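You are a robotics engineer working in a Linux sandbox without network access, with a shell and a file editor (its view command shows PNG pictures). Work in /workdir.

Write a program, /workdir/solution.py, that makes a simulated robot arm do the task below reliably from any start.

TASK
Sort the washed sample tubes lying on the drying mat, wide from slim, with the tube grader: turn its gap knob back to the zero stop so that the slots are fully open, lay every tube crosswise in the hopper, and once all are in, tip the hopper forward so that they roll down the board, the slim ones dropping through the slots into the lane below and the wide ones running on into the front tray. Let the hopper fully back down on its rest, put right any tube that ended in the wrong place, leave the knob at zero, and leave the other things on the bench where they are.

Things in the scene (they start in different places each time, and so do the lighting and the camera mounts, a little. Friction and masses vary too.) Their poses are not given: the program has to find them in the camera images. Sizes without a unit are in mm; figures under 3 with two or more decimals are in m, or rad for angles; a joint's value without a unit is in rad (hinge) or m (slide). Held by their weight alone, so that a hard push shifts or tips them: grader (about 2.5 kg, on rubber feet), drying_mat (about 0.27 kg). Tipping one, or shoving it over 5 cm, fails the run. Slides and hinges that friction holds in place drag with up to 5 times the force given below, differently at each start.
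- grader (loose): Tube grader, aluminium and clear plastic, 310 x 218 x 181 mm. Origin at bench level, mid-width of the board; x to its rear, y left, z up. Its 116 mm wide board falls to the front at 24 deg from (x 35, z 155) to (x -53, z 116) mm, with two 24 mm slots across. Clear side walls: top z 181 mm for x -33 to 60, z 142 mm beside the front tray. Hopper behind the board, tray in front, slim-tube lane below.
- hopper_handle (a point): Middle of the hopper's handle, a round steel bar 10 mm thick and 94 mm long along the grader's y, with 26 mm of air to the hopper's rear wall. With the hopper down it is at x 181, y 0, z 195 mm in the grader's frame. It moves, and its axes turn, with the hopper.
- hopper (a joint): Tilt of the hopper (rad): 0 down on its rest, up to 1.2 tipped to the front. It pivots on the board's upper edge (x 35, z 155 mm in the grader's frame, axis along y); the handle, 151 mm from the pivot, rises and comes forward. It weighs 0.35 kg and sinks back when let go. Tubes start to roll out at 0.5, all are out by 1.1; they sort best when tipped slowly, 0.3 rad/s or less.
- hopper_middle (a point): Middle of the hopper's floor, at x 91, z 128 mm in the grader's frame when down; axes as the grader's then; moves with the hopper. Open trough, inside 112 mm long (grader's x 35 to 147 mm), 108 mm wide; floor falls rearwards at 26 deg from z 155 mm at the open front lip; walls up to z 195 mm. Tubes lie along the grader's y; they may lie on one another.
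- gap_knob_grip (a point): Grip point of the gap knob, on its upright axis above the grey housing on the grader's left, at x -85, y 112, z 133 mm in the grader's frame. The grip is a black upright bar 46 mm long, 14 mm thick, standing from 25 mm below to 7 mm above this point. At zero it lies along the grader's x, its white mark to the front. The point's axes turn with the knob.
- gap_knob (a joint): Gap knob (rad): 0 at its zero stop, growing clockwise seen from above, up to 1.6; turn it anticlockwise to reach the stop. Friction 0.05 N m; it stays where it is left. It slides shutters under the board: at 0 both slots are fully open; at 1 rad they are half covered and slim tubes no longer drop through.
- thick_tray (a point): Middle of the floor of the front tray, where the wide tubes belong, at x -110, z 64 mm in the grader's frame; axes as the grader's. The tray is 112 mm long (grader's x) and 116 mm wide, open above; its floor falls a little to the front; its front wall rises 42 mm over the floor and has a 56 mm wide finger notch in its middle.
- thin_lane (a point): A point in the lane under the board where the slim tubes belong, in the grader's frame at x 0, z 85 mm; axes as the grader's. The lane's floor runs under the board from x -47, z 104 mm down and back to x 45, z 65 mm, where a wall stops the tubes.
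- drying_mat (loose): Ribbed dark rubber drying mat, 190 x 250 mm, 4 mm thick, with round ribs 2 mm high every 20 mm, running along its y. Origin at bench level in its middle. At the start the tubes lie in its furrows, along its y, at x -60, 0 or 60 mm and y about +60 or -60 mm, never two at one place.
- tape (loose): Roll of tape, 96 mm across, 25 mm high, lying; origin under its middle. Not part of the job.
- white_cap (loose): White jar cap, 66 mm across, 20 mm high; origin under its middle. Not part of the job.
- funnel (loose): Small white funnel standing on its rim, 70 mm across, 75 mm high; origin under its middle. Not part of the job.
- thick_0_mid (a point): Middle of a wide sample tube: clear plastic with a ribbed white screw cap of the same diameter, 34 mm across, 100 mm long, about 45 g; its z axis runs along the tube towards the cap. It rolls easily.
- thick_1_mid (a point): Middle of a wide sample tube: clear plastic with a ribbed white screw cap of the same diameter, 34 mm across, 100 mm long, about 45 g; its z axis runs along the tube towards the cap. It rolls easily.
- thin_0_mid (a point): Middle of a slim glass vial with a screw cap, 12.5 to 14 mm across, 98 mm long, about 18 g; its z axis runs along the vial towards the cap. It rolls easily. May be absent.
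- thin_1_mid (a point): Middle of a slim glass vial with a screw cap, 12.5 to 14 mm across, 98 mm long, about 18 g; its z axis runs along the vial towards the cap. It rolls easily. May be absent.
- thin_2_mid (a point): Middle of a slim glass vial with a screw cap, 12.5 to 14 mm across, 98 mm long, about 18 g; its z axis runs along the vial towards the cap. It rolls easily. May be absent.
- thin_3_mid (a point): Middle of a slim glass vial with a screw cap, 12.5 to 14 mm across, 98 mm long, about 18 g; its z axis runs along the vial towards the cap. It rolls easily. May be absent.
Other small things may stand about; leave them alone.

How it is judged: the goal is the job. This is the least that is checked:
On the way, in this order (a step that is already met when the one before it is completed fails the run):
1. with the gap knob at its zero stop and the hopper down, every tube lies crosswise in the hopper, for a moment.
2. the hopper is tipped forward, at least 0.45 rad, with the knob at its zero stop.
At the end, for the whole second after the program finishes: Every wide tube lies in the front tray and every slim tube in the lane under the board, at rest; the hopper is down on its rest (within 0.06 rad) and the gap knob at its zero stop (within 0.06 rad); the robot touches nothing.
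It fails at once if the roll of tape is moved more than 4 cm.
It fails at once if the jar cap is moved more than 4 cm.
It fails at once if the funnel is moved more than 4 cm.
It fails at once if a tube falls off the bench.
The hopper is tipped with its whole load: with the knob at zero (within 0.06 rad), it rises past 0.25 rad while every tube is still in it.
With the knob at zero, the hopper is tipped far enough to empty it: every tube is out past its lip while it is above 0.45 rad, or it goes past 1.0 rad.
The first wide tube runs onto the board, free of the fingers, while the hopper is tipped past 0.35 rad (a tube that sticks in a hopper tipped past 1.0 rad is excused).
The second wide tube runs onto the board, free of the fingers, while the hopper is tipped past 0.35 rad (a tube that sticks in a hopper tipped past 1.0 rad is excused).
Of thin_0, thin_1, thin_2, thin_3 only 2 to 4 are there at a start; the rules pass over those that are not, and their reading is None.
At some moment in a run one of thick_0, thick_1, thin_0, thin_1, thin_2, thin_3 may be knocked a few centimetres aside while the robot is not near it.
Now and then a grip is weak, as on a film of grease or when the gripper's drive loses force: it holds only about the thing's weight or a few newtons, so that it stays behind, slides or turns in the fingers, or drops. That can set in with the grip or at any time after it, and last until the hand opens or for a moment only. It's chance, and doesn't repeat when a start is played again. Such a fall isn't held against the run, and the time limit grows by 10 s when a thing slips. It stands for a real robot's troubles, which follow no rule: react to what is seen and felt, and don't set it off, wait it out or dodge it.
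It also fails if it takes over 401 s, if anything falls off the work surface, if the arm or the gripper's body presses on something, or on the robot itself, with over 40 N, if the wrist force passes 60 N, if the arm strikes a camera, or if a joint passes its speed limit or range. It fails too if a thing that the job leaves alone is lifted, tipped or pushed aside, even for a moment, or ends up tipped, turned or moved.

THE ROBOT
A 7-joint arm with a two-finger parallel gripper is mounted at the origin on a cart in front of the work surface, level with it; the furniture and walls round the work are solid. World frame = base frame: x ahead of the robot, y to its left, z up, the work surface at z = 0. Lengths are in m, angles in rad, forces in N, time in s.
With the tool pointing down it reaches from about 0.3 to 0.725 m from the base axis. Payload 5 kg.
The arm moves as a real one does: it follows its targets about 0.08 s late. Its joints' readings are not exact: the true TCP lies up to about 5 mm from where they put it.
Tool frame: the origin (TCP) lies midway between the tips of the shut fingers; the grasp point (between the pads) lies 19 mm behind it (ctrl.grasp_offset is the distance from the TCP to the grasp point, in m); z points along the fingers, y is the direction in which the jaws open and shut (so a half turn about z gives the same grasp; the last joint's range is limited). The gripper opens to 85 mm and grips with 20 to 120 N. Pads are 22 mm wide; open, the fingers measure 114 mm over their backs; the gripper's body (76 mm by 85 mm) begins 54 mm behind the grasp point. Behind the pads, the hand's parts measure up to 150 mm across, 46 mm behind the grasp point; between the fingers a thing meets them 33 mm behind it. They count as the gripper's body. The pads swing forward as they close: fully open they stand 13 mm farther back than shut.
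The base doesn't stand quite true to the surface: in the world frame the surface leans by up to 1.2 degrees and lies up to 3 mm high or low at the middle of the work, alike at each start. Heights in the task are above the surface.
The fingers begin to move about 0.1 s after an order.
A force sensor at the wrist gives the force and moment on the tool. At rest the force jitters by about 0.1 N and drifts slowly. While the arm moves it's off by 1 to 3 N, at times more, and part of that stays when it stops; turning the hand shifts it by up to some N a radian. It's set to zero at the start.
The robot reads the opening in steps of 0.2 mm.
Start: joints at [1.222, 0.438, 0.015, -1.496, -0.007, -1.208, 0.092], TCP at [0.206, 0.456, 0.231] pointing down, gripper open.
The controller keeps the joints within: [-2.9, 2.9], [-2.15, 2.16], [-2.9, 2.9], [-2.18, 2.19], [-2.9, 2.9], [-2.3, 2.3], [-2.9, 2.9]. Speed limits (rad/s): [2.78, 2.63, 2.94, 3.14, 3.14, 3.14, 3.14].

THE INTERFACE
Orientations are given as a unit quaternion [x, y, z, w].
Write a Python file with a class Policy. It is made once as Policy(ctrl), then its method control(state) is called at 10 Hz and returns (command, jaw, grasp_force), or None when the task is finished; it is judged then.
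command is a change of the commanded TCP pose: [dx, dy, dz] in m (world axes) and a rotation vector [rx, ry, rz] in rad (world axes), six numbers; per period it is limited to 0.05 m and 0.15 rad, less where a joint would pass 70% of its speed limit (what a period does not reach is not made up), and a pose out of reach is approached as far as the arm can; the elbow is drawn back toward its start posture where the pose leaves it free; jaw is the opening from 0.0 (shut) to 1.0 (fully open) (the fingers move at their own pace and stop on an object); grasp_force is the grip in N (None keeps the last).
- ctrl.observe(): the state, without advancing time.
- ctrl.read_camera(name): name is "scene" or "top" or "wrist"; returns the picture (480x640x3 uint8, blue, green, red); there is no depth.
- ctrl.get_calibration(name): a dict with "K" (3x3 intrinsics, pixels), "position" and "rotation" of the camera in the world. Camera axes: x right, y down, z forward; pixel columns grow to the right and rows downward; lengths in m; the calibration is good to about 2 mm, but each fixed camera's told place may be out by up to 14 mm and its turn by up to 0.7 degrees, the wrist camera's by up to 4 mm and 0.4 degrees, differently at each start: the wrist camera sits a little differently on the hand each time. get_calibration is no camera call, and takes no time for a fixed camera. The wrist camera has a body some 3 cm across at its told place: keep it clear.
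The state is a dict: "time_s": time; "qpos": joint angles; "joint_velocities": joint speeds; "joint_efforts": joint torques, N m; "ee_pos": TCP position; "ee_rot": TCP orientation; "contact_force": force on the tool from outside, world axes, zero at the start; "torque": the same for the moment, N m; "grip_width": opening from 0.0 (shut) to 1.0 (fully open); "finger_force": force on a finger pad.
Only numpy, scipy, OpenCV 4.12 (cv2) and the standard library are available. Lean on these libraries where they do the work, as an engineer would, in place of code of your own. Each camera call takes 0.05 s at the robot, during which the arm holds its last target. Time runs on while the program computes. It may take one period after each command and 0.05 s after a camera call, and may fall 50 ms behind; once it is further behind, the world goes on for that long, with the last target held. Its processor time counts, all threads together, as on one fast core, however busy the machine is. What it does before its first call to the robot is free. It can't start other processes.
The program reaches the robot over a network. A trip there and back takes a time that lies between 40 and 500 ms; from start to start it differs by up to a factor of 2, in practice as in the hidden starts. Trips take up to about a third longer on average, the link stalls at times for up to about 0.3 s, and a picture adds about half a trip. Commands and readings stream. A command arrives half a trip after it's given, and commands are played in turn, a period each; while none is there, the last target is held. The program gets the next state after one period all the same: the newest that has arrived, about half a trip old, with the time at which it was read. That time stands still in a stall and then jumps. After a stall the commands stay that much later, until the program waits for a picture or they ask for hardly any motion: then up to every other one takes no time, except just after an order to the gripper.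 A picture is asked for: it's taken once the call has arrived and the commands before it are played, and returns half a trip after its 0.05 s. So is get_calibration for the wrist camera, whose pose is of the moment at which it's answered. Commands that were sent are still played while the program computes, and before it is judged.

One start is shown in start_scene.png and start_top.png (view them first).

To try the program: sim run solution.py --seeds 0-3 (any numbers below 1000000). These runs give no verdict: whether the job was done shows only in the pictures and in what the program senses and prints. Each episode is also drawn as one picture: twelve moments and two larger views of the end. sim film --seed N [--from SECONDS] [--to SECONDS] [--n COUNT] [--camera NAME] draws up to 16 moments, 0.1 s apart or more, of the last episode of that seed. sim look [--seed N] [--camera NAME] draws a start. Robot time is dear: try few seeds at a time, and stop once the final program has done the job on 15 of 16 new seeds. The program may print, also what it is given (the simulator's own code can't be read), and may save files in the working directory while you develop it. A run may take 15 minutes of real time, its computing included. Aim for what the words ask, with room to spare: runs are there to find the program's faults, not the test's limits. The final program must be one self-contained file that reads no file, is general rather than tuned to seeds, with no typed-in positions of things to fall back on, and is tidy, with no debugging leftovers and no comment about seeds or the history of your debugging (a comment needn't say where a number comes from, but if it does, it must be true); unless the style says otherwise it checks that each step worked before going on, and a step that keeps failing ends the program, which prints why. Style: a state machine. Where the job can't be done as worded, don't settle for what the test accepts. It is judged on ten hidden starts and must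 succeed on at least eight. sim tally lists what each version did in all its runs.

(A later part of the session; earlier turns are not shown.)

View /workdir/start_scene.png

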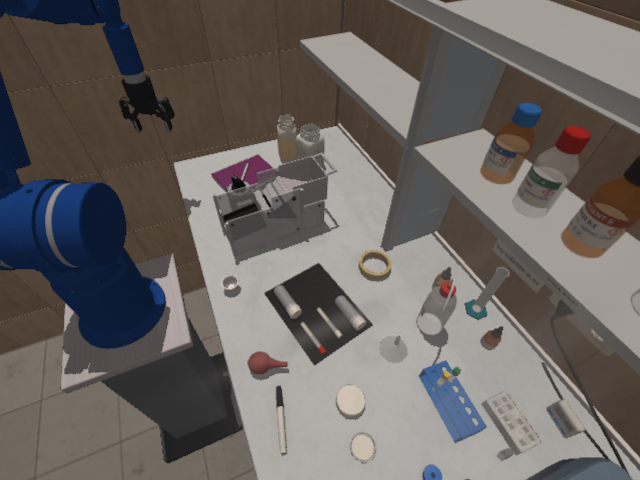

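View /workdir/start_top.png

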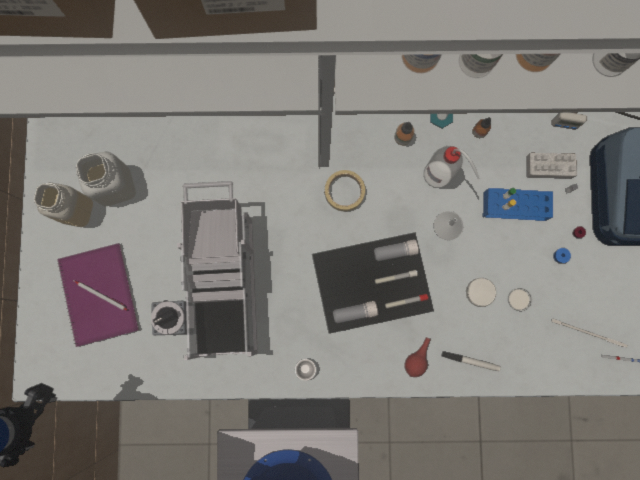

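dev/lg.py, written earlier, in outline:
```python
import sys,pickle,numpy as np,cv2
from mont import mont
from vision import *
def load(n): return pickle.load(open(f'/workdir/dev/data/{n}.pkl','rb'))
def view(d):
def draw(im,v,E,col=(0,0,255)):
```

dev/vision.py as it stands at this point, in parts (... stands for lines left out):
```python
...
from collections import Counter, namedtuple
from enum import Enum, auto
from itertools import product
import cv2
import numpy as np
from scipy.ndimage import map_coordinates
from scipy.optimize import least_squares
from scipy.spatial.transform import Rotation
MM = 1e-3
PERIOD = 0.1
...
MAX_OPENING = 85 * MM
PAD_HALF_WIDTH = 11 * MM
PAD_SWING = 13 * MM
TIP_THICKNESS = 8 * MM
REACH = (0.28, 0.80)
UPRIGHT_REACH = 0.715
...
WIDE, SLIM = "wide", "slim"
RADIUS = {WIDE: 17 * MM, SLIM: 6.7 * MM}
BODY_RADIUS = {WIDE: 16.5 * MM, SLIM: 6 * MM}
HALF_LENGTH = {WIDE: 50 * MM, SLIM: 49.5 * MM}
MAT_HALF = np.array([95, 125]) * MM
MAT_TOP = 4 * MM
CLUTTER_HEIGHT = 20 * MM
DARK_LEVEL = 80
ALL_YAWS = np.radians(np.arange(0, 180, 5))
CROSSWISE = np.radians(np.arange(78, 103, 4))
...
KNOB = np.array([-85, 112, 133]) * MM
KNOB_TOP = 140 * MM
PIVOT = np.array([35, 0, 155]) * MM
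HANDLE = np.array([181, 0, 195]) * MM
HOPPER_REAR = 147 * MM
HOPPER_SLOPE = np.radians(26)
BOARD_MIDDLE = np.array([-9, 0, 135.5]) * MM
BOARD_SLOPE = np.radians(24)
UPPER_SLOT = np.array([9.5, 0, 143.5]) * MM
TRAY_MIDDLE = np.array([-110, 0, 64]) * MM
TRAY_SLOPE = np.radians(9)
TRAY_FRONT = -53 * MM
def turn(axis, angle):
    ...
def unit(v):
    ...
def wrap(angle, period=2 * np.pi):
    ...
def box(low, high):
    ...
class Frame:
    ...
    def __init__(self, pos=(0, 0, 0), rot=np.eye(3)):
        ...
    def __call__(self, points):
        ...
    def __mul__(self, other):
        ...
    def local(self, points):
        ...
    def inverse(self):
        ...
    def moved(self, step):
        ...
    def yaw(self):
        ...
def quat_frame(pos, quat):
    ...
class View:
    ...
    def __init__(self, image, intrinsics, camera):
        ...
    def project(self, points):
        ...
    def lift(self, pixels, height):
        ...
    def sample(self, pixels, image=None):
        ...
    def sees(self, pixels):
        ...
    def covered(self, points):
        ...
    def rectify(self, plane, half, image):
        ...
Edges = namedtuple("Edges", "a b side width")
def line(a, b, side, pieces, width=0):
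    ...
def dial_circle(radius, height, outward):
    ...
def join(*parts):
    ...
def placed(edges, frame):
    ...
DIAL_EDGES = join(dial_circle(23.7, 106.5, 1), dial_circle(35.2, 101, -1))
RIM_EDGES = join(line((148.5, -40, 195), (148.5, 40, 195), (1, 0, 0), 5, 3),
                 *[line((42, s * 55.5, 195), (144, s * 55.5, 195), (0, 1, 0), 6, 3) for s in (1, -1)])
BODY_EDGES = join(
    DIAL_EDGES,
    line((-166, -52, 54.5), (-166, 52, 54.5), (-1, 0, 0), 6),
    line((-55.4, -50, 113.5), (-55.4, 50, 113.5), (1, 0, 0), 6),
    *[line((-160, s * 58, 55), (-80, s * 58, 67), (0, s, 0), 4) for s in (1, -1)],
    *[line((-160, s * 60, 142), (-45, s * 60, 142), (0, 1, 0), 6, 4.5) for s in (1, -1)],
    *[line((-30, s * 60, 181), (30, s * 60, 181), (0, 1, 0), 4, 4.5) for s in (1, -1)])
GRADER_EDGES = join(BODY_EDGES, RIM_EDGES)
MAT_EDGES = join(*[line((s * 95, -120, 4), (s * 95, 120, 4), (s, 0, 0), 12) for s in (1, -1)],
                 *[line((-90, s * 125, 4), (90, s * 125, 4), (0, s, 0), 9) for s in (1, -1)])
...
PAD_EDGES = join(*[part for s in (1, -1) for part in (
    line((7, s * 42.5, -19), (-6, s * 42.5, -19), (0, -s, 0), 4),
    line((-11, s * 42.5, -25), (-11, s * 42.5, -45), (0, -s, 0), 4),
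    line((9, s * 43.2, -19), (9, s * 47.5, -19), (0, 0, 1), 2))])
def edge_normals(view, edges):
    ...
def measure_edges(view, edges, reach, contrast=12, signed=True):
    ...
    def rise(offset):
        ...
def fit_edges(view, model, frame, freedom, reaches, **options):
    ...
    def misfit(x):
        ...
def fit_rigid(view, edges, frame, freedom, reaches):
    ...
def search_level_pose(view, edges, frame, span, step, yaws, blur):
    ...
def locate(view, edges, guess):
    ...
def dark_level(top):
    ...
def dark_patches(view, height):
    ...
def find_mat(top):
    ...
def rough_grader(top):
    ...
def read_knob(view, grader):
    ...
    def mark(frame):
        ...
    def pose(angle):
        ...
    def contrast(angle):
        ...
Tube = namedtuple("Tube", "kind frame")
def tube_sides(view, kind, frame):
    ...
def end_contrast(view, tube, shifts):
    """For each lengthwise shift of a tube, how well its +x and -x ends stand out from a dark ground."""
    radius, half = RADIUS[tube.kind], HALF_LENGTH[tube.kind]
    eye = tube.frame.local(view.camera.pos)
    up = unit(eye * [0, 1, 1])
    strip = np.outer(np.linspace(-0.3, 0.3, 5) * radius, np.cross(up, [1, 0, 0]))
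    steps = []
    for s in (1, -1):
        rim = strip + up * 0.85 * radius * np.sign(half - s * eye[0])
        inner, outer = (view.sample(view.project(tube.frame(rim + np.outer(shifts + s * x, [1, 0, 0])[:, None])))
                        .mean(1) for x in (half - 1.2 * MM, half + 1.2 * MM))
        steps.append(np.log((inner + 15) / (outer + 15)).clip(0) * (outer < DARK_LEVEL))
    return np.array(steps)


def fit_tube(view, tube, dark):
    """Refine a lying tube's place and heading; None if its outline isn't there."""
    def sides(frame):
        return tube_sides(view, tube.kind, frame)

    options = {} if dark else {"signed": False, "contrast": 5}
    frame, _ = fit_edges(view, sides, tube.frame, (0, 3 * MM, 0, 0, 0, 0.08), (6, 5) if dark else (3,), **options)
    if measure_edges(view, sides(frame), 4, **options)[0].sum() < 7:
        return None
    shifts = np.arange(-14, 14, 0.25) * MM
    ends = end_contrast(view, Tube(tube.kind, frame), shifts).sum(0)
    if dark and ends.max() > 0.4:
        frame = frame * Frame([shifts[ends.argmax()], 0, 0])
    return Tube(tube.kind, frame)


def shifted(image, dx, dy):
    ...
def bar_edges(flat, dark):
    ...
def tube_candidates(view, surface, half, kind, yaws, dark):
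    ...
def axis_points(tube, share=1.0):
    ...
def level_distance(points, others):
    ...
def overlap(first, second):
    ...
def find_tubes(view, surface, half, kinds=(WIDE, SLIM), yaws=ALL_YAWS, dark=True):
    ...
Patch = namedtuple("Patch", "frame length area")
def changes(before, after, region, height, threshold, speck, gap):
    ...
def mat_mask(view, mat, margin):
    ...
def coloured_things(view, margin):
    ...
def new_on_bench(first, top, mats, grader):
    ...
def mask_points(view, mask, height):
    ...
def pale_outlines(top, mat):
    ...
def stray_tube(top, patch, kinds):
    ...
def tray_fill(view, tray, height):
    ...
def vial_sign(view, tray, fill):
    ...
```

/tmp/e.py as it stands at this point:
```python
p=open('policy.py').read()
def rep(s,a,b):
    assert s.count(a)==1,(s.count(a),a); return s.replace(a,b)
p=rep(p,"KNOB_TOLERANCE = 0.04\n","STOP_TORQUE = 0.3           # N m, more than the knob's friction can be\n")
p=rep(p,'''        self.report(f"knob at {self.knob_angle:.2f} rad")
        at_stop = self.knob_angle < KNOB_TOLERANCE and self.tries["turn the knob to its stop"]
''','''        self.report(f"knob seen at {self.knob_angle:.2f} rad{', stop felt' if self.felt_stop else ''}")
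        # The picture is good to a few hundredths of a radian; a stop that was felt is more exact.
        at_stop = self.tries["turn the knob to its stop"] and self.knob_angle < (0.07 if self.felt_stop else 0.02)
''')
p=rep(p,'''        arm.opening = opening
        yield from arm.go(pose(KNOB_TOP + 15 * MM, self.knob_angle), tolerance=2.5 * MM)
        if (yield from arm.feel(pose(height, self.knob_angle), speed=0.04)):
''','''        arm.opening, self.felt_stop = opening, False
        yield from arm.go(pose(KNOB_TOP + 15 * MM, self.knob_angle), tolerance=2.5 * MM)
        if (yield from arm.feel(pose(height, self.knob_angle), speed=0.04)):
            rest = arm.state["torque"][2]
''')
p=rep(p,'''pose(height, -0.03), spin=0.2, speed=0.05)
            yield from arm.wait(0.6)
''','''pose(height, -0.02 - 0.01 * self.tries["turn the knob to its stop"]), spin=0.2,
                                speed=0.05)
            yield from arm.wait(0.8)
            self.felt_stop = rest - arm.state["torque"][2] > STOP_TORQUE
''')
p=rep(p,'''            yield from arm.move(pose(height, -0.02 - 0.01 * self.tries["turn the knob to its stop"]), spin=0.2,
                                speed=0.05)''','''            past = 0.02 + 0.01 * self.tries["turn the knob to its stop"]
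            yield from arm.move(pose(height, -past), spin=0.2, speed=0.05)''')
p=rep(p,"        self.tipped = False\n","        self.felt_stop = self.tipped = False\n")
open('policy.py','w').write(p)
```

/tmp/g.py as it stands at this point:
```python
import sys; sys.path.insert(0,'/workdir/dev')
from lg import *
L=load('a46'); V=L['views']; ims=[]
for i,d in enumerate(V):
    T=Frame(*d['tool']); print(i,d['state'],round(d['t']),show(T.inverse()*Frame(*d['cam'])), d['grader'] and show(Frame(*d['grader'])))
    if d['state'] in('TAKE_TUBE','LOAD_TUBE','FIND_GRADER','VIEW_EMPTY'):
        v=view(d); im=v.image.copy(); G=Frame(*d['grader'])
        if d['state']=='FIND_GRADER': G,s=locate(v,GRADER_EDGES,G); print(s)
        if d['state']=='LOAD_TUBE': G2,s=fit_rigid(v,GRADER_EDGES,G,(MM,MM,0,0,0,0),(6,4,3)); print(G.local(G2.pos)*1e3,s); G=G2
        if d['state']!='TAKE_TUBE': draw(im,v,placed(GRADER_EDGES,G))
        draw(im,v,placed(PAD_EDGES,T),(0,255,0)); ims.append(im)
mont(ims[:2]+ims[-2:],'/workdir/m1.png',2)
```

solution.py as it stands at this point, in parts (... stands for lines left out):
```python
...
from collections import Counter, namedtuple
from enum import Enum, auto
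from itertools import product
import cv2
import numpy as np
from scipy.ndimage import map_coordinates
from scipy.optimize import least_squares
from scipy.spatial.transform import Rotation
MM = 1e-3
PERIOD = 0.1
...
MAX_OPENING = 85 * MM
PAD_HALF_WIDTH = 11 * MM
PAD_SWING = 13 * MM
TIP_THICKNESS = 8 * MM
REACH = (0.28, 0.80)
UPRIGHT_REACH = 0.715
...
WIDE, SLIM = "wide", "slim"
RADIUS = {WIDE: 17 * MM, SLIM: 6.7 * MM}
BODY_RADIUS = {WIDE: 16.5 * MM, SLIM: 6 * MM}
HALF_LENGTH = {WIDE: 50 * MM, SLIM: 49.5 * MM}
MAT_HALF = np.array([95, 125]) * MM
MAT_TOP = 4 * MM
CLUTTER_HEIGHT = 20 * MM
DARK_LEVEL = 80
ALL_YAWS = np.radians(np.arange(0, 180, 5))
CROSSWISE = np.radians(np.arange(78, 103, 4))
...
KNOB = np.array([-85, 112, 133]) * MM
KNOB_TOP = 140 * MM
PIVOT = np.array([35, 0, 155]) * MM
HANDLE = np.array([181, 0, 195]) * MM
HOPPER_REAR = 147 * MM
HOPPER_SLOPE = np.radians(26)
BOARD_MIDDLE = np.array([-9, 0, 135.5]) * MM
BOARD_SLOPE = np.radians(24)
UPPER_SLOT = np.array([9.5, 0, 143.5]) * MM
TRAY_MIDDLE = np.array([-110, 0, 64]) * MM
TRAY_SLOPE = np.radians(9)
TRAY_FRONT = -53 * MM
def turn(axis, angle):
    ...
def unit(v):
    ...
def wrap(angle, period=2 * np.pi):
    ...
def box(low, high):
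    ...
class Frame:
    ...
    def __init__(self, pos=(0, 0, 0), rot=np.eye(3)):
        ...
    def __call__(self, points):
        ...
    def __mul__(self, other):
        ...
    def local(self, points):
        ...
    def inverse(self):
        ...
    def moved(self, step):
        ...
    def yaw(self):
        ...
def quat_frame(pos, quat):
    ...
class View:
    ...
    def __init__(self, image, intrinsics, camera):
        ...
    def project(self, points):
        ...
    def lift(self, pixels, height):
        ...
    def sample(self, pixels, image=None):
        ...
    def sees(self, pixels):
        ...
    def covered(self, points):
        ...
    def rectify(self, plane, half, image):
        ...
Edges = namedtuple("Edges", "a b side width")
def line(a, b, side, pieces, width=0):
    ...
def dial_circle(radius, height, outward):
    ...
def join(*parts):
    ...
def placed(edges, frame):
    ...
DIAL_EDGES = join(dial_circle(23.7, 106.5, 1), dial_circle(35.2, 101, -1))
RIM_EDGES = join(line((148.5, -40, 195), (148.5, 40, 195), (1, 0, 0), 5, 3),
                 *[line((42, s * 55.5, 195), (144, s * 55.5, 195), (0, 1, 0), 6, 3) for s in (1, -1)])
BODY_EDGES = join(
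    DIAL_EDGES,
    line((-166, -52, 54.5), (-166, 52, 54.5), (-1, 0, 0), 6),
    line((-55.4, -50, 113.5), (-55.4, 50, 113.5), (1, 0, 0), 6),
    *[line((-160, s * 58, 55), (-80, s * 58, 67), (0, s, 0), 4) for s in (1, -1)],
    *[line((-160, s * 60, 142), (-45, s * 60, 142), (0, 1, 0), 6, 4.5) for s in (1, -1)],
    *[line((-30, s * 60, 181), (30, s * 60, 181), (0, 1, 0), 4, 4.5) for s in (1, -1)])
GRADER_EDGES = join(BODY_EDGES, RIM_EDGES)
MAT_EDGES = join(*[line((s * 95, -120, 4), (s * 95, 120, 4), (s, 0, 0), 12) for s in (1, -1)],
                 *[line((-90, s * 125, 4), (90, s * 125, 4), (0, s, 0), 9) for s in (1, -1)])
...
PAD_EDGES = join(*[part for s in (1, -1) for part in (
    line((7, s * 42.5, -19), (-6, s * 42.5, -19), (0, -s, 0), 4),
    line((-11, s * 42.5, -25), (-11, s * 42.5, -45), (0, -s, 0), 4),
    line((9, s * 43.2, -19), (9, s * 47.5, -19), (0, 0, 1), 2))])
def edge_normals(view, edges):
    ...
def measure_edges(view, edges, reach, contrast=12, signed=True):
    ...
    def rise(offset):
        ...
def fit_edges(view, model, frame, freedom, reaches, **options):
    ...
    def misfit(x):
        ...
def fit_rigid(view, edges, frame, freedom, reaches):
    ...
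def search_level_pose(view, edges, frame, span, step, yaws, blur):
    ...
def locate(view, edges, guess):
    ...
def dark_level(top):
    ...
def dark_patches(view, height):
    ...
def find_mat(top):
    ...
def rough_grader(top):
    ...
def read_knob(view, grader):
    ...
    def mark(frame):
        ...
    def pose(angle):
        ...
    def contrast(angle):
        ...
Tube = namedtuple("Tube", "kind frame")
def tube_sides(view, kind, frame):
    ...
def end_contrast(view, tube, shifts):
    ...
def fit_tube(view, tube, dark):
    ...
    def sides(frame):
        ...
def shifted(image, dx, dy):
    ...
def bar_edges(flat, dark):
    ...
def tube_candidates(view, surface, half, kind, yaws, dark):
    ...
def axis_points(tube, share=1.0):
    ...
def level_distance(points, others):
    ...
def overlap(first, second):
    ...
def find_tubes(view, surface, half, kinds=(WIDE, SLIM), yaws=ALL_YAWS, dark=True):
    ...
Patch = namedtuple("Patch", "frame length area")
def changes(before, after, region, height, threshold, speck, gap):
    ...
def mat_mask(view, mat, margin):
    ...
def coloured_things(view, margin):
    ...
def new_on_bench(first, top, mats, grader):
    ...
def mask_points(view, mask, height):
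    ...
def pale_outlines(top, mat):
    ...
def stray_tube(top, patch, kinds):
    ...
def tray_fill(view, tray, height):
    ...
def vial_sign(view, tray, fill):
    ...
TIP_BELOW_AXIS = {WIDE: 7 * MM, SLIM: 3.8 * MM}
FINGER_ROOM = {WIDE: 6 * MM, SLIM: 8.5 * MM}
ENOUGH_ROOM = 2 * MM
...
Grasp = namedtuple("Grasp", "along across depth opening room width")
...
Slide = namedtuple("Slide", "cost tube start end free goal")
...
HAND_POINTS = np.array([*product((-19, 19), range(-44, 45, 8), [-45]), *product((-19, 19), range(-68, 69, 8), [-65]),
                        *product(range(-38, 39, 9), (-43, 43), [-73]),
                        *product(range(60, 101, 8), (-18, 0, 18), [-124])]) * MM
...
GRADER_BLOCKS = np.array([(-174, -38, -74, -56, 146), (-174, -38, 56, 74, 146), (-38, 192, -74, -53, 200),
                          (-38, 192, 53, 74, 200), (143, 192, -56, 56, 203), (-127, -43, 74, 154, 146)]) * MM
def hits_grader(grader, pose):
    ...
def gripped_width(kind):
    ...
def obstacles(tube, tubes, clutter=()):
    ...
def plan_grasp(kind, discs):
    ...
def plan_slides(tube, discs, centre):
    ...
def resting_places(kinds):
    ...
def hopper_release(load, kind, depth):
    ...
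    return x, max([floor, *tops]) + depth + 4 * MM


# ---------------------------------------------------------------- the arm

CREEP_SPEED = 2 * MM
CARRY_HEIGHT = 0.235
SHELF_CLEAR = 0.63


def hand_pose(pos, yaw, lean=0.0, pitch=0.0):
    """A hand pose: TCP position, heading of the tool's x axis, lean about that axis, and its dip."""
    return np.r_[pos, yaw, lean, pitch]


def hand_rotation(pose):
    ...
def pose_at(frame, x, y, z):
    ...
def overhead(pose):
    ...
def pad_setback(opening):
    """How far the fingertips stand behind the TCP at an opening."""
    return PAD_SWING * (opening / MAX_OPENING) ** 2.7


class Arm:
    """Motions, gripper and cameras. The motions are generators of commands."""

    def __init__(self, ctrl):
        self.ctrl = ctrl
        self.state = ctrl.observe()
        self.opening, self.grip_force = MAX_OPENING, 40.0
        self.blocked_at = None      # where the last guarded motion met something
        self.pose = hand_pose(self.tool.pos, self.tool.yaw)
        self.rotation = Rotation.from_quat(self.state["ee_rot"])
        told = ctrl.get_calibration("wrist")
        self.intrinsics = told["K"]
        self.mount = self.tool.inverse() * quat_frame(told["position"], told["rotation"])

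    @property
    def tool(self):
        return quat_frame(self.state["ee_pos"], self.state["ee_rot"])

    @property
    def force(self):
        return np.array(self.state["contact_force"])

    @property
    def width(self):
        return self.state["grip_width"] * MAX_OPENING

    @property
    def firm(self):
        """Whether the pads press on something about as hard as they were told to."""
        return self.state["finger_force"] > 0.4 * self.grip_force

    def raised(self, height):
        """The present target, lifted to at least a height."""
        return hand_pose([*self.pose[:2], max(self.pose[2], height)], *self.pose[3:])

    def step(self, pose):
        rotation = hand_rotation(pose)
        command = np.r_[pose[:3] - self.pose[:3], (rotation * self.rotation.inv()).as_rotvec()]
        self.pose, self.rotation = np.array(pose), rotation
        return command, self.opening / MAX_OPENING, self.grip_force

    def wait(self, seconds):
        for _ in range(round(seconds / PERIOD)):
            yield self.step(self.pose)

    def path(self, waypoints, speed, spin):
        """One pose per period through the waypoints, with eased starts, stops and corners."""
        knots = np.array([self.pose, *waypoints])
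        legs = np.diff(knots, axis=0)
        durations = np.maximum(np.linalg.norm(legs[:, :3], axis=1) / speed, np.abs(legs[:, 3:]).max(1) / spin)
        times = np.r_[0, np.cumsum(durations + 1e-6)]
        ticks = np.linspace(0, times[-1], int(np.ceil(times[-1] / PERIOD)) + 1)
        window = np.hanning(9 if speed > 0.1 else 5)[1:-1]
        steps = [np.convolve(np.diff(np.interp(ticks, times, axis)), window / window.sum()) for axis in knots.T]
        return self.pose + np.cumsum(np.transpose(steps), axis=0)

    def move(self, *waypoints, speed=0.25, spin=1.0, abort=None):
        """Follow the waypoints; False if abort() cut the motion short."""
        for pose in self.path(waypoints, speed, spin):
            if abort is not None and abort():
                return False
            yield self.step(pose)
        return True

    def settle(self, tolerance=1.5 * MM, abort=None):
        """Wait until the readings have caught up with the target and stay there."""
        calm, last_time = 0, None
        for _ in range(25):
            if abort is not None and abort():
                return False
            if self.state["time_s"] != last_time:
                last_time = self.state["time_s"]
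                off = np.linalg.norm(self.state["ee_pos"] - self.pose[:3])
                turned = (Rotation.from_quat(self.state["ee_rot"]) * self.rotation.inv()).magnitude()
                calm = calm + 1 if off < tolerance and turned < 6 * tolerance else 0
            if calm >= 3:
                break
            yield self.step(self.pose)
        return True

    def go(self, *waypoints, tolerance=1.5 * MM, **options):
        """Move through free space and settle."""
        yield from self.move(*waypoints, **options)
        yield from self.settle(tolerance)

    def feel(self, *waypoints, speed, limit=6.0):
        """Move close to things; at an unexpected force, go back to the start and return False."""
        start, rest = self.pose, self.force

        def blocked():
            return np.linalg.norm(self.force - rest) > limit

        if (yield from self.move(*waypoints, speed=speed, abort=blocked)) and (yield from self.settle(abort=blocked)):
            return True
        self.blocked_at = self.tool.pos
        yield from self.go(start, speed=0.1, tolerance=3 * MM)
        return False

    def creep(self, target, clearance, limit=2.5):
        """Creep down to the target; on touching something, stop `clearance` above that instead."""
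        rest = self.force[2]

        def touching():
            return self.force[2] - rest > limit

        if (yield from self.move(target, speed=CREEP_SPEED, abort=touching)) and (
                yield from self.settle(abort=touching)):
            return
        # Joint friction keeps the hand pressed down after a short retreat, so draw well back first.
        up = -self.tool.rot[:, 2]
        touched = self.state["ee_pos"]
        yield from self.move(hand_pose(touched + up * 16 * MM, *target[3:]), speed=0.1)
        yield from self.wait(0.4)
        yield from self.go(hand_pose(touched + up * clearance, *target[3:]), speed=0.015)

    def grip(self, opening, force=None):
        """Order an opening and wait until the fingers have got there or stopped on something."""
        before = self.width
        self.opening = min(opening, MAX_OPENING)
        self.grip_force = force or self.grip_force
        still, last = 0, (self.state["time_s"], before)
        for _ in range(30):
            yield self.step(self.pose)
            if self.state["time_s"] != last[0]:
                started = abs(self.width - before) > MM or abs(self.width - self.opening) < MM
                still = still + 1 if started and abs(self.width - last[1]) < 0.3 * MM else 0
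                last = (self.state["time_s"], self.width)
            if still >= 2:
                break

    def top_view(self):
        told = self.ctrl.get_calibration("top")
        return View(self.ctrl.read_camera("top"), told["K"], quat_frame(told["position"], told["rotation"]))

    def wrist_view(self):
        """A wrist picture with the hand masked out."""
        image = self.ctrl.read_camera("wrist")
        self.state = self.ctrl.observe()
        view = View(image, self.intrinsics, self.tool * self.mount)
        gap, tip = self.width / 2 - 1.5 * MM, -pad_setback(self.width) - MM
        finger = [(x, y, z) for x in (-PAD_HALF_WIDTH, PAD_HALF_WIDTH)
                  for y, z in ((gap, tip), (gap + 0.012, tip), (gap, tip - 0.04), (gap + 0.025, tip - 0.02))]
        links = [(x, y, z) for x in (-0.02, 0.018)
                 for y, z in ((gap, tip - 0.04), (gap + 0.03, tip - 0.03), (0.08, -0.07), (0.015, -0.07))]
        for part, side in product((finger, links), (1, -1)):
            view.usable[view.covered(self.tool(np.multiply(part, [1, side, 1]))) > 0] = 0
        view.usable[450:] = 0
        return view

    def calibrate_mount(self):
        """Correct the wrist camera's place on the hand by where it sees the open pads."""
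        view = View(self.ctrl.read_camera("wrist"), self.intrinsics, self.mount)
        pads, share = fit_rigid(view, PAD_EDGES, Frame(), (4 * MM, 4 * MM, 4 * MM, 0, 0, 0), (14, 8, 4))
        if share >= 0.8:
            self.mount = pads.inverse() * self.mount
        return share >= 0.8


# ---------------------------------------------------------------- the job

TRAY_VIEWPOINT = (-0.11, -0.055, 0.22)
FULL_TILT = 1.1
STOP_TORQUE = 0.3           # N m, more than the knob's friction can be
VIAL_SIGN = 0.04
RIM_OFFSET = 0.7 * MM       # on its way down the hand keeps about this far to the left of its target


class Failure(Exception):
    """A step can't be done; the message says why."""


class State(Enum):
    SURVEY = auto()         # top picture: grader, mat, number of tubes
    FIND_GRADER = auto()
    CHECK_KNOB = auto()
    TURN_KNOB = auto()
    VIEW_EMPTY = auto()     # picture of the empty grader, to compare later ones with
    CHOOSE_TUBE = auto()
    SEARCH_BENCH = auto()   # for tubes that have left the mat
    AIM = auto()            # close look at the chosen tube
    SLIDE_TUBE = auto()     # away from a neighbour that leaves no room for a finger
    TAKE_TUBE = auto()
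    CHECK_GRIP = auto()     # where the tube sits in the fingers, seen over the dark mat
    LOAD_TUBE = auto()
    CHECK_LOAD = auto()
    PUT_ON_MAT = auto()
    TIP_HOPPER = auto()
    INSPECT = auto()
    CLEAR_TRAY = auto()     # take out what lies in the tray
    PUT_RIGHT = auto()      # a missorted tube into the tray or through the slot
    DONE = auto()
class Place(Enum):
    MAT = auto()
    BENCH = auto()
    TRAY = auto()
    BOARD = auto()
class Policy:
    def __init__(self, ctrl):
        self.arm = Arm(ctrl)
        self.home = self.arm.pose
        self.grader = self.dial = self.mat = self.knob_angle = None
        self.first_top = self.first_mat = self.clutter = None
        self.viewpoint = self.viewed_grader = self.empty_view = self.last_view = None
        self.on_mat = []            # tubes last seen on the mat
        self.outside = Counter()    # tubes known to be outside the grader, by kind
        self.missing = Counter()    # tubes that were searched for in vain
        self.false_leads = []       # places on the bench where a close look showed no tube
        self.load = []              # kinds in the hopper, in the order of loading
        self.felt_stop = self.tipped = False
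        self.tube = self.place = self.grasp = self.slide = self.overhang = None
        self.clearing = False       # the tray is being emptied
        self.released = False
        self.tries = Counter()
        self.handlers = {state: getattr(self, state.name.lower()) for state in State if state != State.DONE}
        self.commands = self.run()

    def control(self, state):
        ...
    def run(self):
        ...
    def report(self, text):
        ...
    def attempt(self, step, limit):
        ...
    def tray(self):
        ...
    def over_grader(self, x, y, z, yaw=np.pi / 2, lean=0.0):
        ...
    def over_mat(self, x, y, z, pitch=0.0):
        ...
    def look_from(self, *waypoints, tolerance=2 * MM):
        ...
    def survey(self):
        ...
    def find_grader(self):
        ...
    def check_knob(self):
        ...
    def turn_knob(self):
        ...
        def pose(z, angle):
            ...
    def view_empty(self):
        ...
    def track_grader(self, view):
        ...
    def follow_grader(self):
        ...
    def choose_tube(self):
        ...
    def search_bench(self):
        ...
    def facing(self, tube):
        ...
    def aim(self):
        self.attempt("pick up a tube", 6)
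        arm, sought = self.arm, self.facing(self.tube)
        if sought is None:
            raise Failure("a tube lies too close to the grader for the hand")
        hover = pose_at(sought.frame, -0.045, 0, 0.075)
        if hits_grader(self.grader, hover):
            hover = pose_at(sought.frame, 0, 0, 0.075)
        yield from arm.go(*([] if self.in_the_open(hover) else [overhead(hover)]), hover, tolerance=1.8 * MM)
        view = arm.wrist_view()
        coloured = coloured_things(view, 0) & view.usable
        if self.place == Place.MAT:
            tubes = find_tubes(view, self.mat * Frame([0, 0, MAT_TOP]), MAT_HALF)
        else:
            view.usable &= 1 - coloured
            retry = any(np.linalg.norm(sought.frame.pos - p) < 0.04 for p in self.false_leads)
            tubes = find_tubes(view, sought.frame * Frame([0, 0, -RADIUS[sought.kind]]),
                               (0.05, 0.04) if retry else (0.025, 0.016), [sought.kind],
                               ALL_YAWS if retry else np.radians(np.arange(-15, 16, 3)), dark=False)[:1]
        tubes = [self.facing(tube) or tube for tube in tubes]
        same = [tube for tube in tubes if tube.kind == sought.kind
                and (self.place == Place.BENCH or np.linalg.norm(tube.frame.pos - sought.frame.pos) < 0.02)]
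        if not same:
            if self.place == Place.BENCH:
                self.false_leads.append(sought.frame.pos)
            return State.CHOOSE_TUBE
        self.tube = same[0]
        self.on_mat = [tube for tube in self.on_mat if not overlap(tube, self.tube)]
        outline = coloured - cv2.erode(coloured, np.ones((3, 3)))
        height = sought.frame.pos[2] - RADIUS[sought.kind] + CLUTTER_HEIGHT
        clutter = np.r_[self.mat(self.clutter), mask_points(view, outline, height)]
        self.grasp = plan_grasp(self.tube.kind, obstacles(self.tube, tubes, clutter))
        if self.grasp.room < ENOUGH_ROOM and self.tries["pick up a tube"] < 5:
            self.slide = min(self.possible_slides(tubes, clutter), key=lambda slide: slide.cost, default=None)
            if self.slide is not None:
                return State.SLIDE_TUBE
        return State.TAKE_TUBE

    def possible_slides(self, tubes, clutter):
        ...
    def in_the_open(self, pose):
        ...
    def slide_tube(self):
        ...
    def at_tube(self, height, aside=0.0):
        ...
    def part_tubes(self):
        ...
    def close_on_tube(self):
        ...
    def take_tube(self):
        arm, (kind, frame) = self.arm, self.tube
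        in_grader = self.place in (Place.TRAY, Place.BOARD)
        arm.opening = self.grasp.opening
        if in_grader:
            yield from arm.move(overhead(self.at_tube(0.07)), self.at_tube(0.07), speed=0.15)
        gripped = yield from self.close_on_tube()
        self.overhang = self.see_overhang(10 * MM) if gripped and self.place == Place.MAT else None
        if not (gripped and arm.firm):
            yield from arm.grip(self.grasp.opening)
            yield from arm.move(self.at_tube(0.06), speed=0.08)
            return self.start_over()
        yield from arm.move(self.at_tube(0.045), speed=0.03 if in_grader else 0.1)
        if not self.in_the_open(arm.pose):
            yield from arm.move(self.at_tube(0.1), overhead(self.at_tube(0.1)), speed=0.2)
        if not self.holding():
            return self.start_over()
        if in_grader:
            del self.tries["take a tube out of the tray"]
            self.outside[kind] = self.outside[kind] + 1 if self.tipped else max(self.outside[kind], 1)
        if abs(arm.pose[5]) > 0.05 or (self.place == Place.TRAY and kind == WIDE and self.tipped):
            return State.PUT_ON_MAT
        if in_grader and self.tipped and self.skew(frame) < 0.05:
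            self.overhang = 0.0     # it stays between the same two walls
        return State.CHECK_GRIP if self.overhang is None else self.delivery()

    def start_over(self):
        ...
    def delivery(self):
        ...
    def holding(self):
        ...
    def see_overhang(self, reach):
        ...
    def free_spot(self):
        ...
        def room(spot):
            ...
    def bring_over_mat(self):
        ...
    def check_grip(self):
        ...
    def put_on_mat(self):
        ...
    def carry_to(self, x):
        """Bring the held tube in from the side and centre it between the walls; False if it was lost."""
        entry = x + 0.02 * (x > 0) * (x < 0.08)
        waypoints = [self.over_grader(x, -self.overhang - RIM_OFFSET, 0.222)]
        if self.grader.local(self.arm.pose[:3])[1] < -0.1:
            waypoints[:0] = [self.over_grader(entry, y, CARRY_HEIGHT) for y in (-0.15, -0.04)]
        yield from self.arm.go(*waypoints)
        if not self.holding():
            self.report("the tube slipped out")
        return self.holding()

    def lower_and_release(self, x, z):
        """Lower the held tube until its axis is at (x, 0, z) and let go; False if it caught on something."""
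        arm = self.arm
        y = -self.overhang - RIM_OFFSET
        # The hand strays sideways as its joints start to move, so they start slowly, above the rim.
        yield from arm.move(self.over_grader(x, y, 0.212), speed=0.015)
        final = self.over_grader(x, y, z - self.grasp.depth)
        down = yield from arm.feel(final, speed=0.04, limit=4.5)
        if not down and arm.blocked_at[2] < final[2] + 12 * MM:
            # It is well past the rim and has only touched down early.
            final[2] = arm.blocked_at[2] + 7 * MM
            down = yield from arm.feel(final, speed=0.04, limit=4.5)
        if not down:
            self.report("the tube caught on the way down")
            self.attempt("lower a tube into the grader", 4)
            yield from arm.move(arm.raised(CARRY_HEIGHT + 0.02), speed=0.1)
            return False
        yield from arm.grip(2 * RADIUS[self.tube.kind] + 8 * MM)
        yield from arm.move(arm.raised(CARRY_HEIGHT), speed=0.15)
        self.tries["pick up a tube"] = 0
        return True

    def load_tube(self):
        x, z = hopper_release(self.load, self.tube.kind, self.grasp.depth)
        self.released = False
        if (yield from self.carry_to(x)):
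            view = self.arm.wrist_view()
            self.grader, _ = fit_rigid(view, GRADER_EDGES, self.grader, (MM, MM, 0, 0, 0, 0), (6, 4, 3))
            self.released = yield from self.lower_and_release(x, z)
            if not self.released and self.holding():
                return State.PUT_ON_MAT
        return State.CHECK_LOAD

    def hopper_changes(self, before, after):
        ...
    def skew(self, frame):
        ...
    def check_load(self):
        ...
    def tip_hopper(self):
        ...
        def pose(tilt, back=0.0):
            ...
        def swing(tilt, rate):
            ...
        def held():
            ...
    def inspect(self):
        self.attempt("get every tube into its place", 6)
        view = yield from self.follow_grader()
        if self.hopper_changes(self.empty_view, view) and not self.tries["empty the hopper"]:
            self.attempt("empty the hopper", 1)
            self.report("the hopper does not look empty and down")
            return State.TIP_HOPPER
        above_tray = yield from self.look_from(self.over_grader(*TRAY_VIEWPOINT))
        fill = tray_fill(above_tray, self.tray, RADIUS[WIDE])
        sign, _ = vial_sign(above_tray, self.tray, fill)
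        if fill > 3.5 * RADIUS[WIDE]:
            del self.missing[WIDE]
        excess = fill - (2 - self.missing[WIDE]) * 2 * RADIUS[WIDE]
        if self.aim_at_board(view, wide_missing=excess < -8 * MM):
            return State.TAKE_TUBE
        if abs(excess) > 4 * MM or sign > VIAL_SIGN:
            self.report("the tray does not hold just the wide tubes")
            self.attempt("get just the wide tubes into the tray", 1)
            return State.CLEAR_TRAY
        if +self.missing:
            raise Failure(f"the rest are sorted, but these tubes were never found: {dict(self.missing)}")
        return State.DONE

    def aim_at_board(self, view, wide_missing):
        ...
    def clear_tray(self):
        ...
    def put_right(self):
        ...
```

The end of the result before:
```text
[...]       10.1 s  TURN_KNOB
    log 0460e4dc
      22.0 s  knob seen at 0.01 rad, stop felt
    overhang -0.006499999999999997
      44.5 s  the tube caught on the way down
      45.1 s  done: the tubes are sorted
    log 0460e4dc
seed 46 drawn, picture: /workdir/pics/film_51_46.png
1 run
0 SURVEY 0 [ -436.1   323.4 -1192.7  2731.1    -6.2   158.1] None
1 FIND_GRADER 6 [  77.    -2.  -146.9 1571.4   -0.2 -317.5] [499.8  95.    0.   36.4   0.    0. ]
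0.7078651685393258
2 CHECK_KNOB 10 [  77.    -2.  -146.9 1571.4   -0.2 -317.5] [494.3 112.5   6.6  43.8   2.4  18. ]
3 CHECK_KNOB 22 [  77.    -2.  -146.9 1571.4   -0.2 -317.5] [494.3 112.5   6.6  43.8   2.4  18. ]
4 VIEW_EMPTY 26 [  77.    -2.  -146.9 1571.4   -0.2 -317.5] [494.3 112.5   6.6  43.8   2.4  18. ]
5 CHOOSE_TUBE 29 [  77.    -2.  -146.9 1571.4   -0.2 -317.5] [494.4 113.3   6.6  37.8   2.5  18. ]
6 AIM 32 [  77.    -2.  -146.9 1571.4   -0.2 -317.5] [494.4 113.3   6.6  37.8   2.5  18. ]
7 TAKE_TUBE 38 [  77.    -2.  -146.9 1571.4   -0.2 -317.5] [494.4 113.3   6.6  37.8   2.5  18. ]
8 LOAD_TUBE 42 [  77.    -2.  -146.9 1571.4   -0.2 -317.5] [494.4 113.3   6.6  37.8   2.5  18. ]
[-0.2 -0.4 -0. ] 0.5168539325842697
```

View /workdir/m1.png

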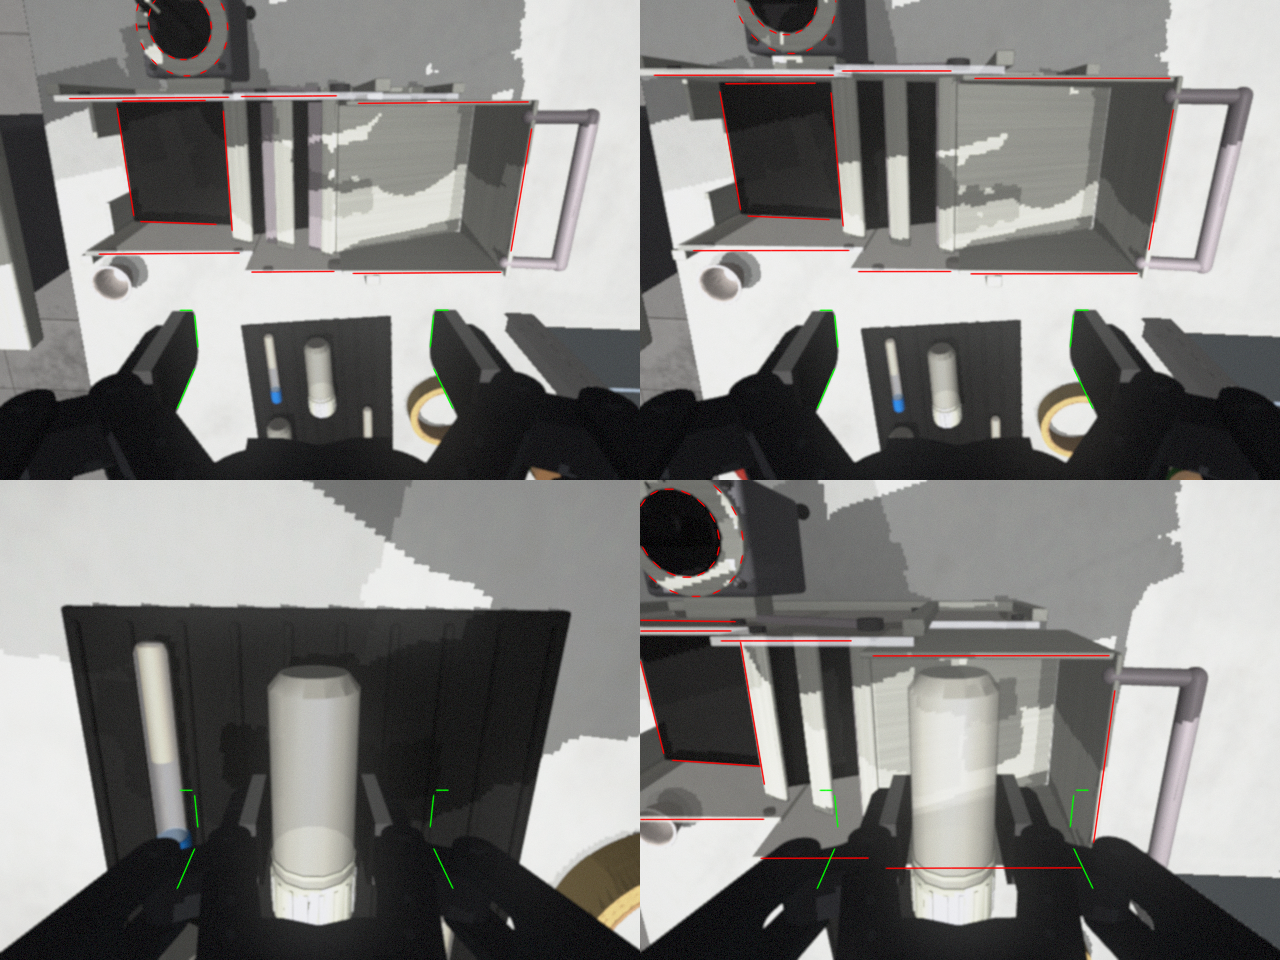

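```bash
cd /workdir/dev; cp vision.py vision_v3.py; cp policy.py policy_v3.py; cat > /tmp/e.py <<'E'
p=open('policy.py').read(); v=open('vision.py').read()
def rep(s,a,b):
    assert s.count(a)==1,(s.count(a),a); return s.replace(a,b)
def block(s,a,b,new):
    i=s.index(a); j=s.index(b,i); return s[:i]+new+s[j:]
v=block(v,"    steps = []\n    for s in (1, -1):\n        rim =","def fit_tube",'''
    def step(end, height):
        """The fall in brightness past an end, at a share of the radius towards the camera, and the level outside."""
        rim = strip + up * height * radius
        inner, outer = (view.sample(view.project(tube.frame(rim + np.outer(shifts + end * x, [1, 0, 0])[:, None])))
                        .mean(1) for x in (half - 1.2 * MM, half + 1.2 * MM))
        return np.log((inner + 15) / (outer + 15)).clip(0), outer

    def contrast(end):
        face_shows = end * eye[0] > half
        outline, ground = step(end, -0.7 if face_shows else 0.85)
        # A shaded end face has a second edge on its near side, which must not be taken for the outline.
        return (outline + 0.7 * face_shows * step(end, 0.7)[0]) * (ground < DARK_LEVEL)

    return np.array([contrast(1), contrast(-1)])


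''')
p=rep(p,"        self.blocked_at = None      # where the last guarded motion met something\n","        self.blocked_at = self.blocked_moment = None    # TCP and moment about it when a guarded motion met something\n")
p=rep(p,"        start, rest = self.pose, self.force\n","        start, rest, rest_moment = self.pose, self.force, self.moment\n")
p=rep(p,"        self.blocked_at = self.tool.pos\n","        self.blocked_at, self.blocked_moment = self.tool.pos, self.moment - rest_moment\n")
p=rep(p,'''    @property
    def width(self):''','''    @property
    def moment(self):
        """The outside moment about the TCP."""
        return self.state["torque"] - np.cross(self.tool.rot[:, 2] * SENSOR_TO_TCP, self.force)

    @property
    def width(self):''')
p=rep(p,"SHELF_CLEAR = 0.63\n","SHELF_CLEAR = 0.63\nSENSOR_TO_TCP = 0.18\n")
p=p.replace('arm.state["torque"][2]','arm.moment[2]')
p=rep(p,"RIM_OFFSET = 0.7 * MM       # on its way down the hand keeps about this far to the left of its target\n","")
p=p.replace("RIM_OFFSET","self.drift")
p=rep(p,"        self.released = False\n        self.tries","        self.released = False\n        self.drift = 0.5 * MM       # how far to the left of its target a tube comes down\n        self.tries")
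p=rep(p,'''            self.report("the tube caught on the way down")
''','''            left = arm.blocked_moment @ self.grader.rot[:, 0] > 0
            self.report(f"the tube's {'left' if left else 'right'} end caught on the way down")
            self.drift += 2 * MM if left else -2 * MM
''')
blk='''        if self.hopper_changes(self.empty_view, view) and not self.tries["empty the hopper"]:
            self.attempt("empty the hopper", 1)
            self.report("the hopper does not look empty and down")
            return State.TIP_HOPPER
'''
p=rep(p,blk,"")
p=rep(p,"            return State.TAKE_TUBE\n        if abs(excess)","            return State.TAKE_TUBE\n"+blk+"        if abs(excess)")
open('policy.py','w').write(p); open('vision.py','w').write(v)
E
python3 /tmp/e.py; cat > /tmp/g.py <<'E'
import sys; sys.path.insert(0,'/workdir/dev')
from lg import *
import vision_v3 as old
for n in ['a46','a20','c21','a22','a23','a24','a25','nk2','a8','tr2']:
    L=load(n); out=[]; da=[]
    for i,d in enumerate(L['views']):
        v=view(d)
        if d['state'] in('TAKE_TUBE','CHECK_GRIP'):
            k=d['kind']; held=Tube(k,Frame(*d['tool'])*Frame([0,0,-0.007 if k==WIDE else -.0038]))
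            R=10 if d['state']=='TAKE_TUBE' else 45
            sh=np.arange(-R,R,.25)*MM; a=old.end_contrast(v,held,sh)[0]; b=end_contrast(v,held,sh)[0]
            out.append(f"{k[0]} {sh[a.argmax()]*1e3:.1f}>{sh[b.argmax()]*1e3:.1f}({b.max():.1f})")
        if d['state']=='AIM' and len(da)<2:
            S=Frame(*d['mat'])*Frame([0,0,MAT_TOP]); A=old.find_tubes(v,S,MAT_HALF); B=find_tubes(v,S,MAT_HALF)
            da.append([round(np.linalg.norm(x.frame.pos-y.frame.pos)*1e3,1) for x,y in zip(A,B)])
    print(n,*out,'|',str(da).replace('np.float64',''))
for n in ('a46','a22'):
  A=np.array([r[1:] for r in load(n)['trace'] if r[0]=='LOAD_TUBE']); k=np.flatnonzero(np.linalg.norm(A[:,-15:-12],axis=1)>4.5)[:2]
  for j in k: F,T=A[j,-15:-12],A[j,-12:-9]; print(n,F,np.round((T-np.cross([0,0,-.18],F))*100),'cNm')
E
python3 /tmp/g.py
```

```text
a46 w -6.5>-0.5(1.0) | [[(0.0), (0.0), (1.5)]]
a20 w -0.8>-0.2(0.9) w -2.3>-1.8(0.9) s 0.5>1.0(1.5) s 0.5>1.2(1.5) s 0.2>1.0(1.6) s -1.2>-0.5(1.5) | [[(0.0), (0.0), (0.0), (0.5)], [(0.0), (0.0), (0.0)]]
c21 w -1.0>-0.5(1.3) s -1.0>-0.2(1.8) s -1.8>-1.2(1.8) s 1.0>1.8(1.9) s 1.0>1.8(1.9) | [[(0.0), (0.0), (0.0), (0.5)], [(0.0), (0.0), (0.0)]]
a22 w -1.8>-1.2(1.7) w -3.8>-3.3(1.6) w -1.8>-1.5(1.6) s 0.0>0.8(1.9) s 0.0>0.2(1.8) s 0.0>1.0(2.0) | [[(0.0), (0.0), (4.8), (0.2)], [(0.0), (0.0)]]
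a23 w -2.3>-1.8(1.8) w -1.2>-0.8(1.7) s 0.2>0.8(1.8) s -1.2>-0.8(1.7) | [[(0.0), (0.0), (0.5), (0.5)], [(0.0), (0.7)]]
a24 w -1.2>-0.8(1.4) s -2.3>-1.5(1.8) s -2.0>-1.2(1.7) w 26.8>26.5(2.4) w -2.3>-1.8(1.4) | [[(0.0), (0.5)], [(0.0), (0.0)]]
a25 w -1.5>-1.2(1.3) w -3.0>-2.3(1.3) s -2.0>-1.8(1.5) s 0.5>0.8(1.7) s -0.5>0.5(1.6) | [[(0.0), (0.0)], [(0.0)]]
nk2 w -1.2>-0.8(1.0) w 0.8>0.5(1.0) s -2.0>-1.5(1.5) s -10.0>-10.0(0.0) s -0.2>0.8(1.5) | [[(0.0), (0.0), (0.5)], [(0.0), (0.0)]]
a8 w -1.0>-1.0(1.5) w -2.3>-1.5(1.4) s -0.8>0.0(1.8) s -1.8>-0.5(1.8) s -0.8>-0.2(1.8) s -1.5>-1.2(1.8) | [[(0.0), (0.0), (0.5), (0.0), (0.5), (0.0)], [(0.0), (0.0), (0.0), (0.5)]]
tr2 s 0.2>0.5(1.9) w -2.0>-1.5(1.7) w -2.8>-2.3(1.7) s -1.2>-0.5(1.9) | [[(0.0), (0.0)], [(0.0), (5.0), (0.5)]]
a46 [ 0.3 -4.2  7.5] [33. 11.  1.] cNm
a46 [-0.1 -5.1  7.1] [37. -1.  2.] cNm
a22 [ 0.6 -1.3  6.8] [40.  9. -2.] cNm
a22 [-1.5  0.6  6.9] [47.  5.  6.] cNm
```

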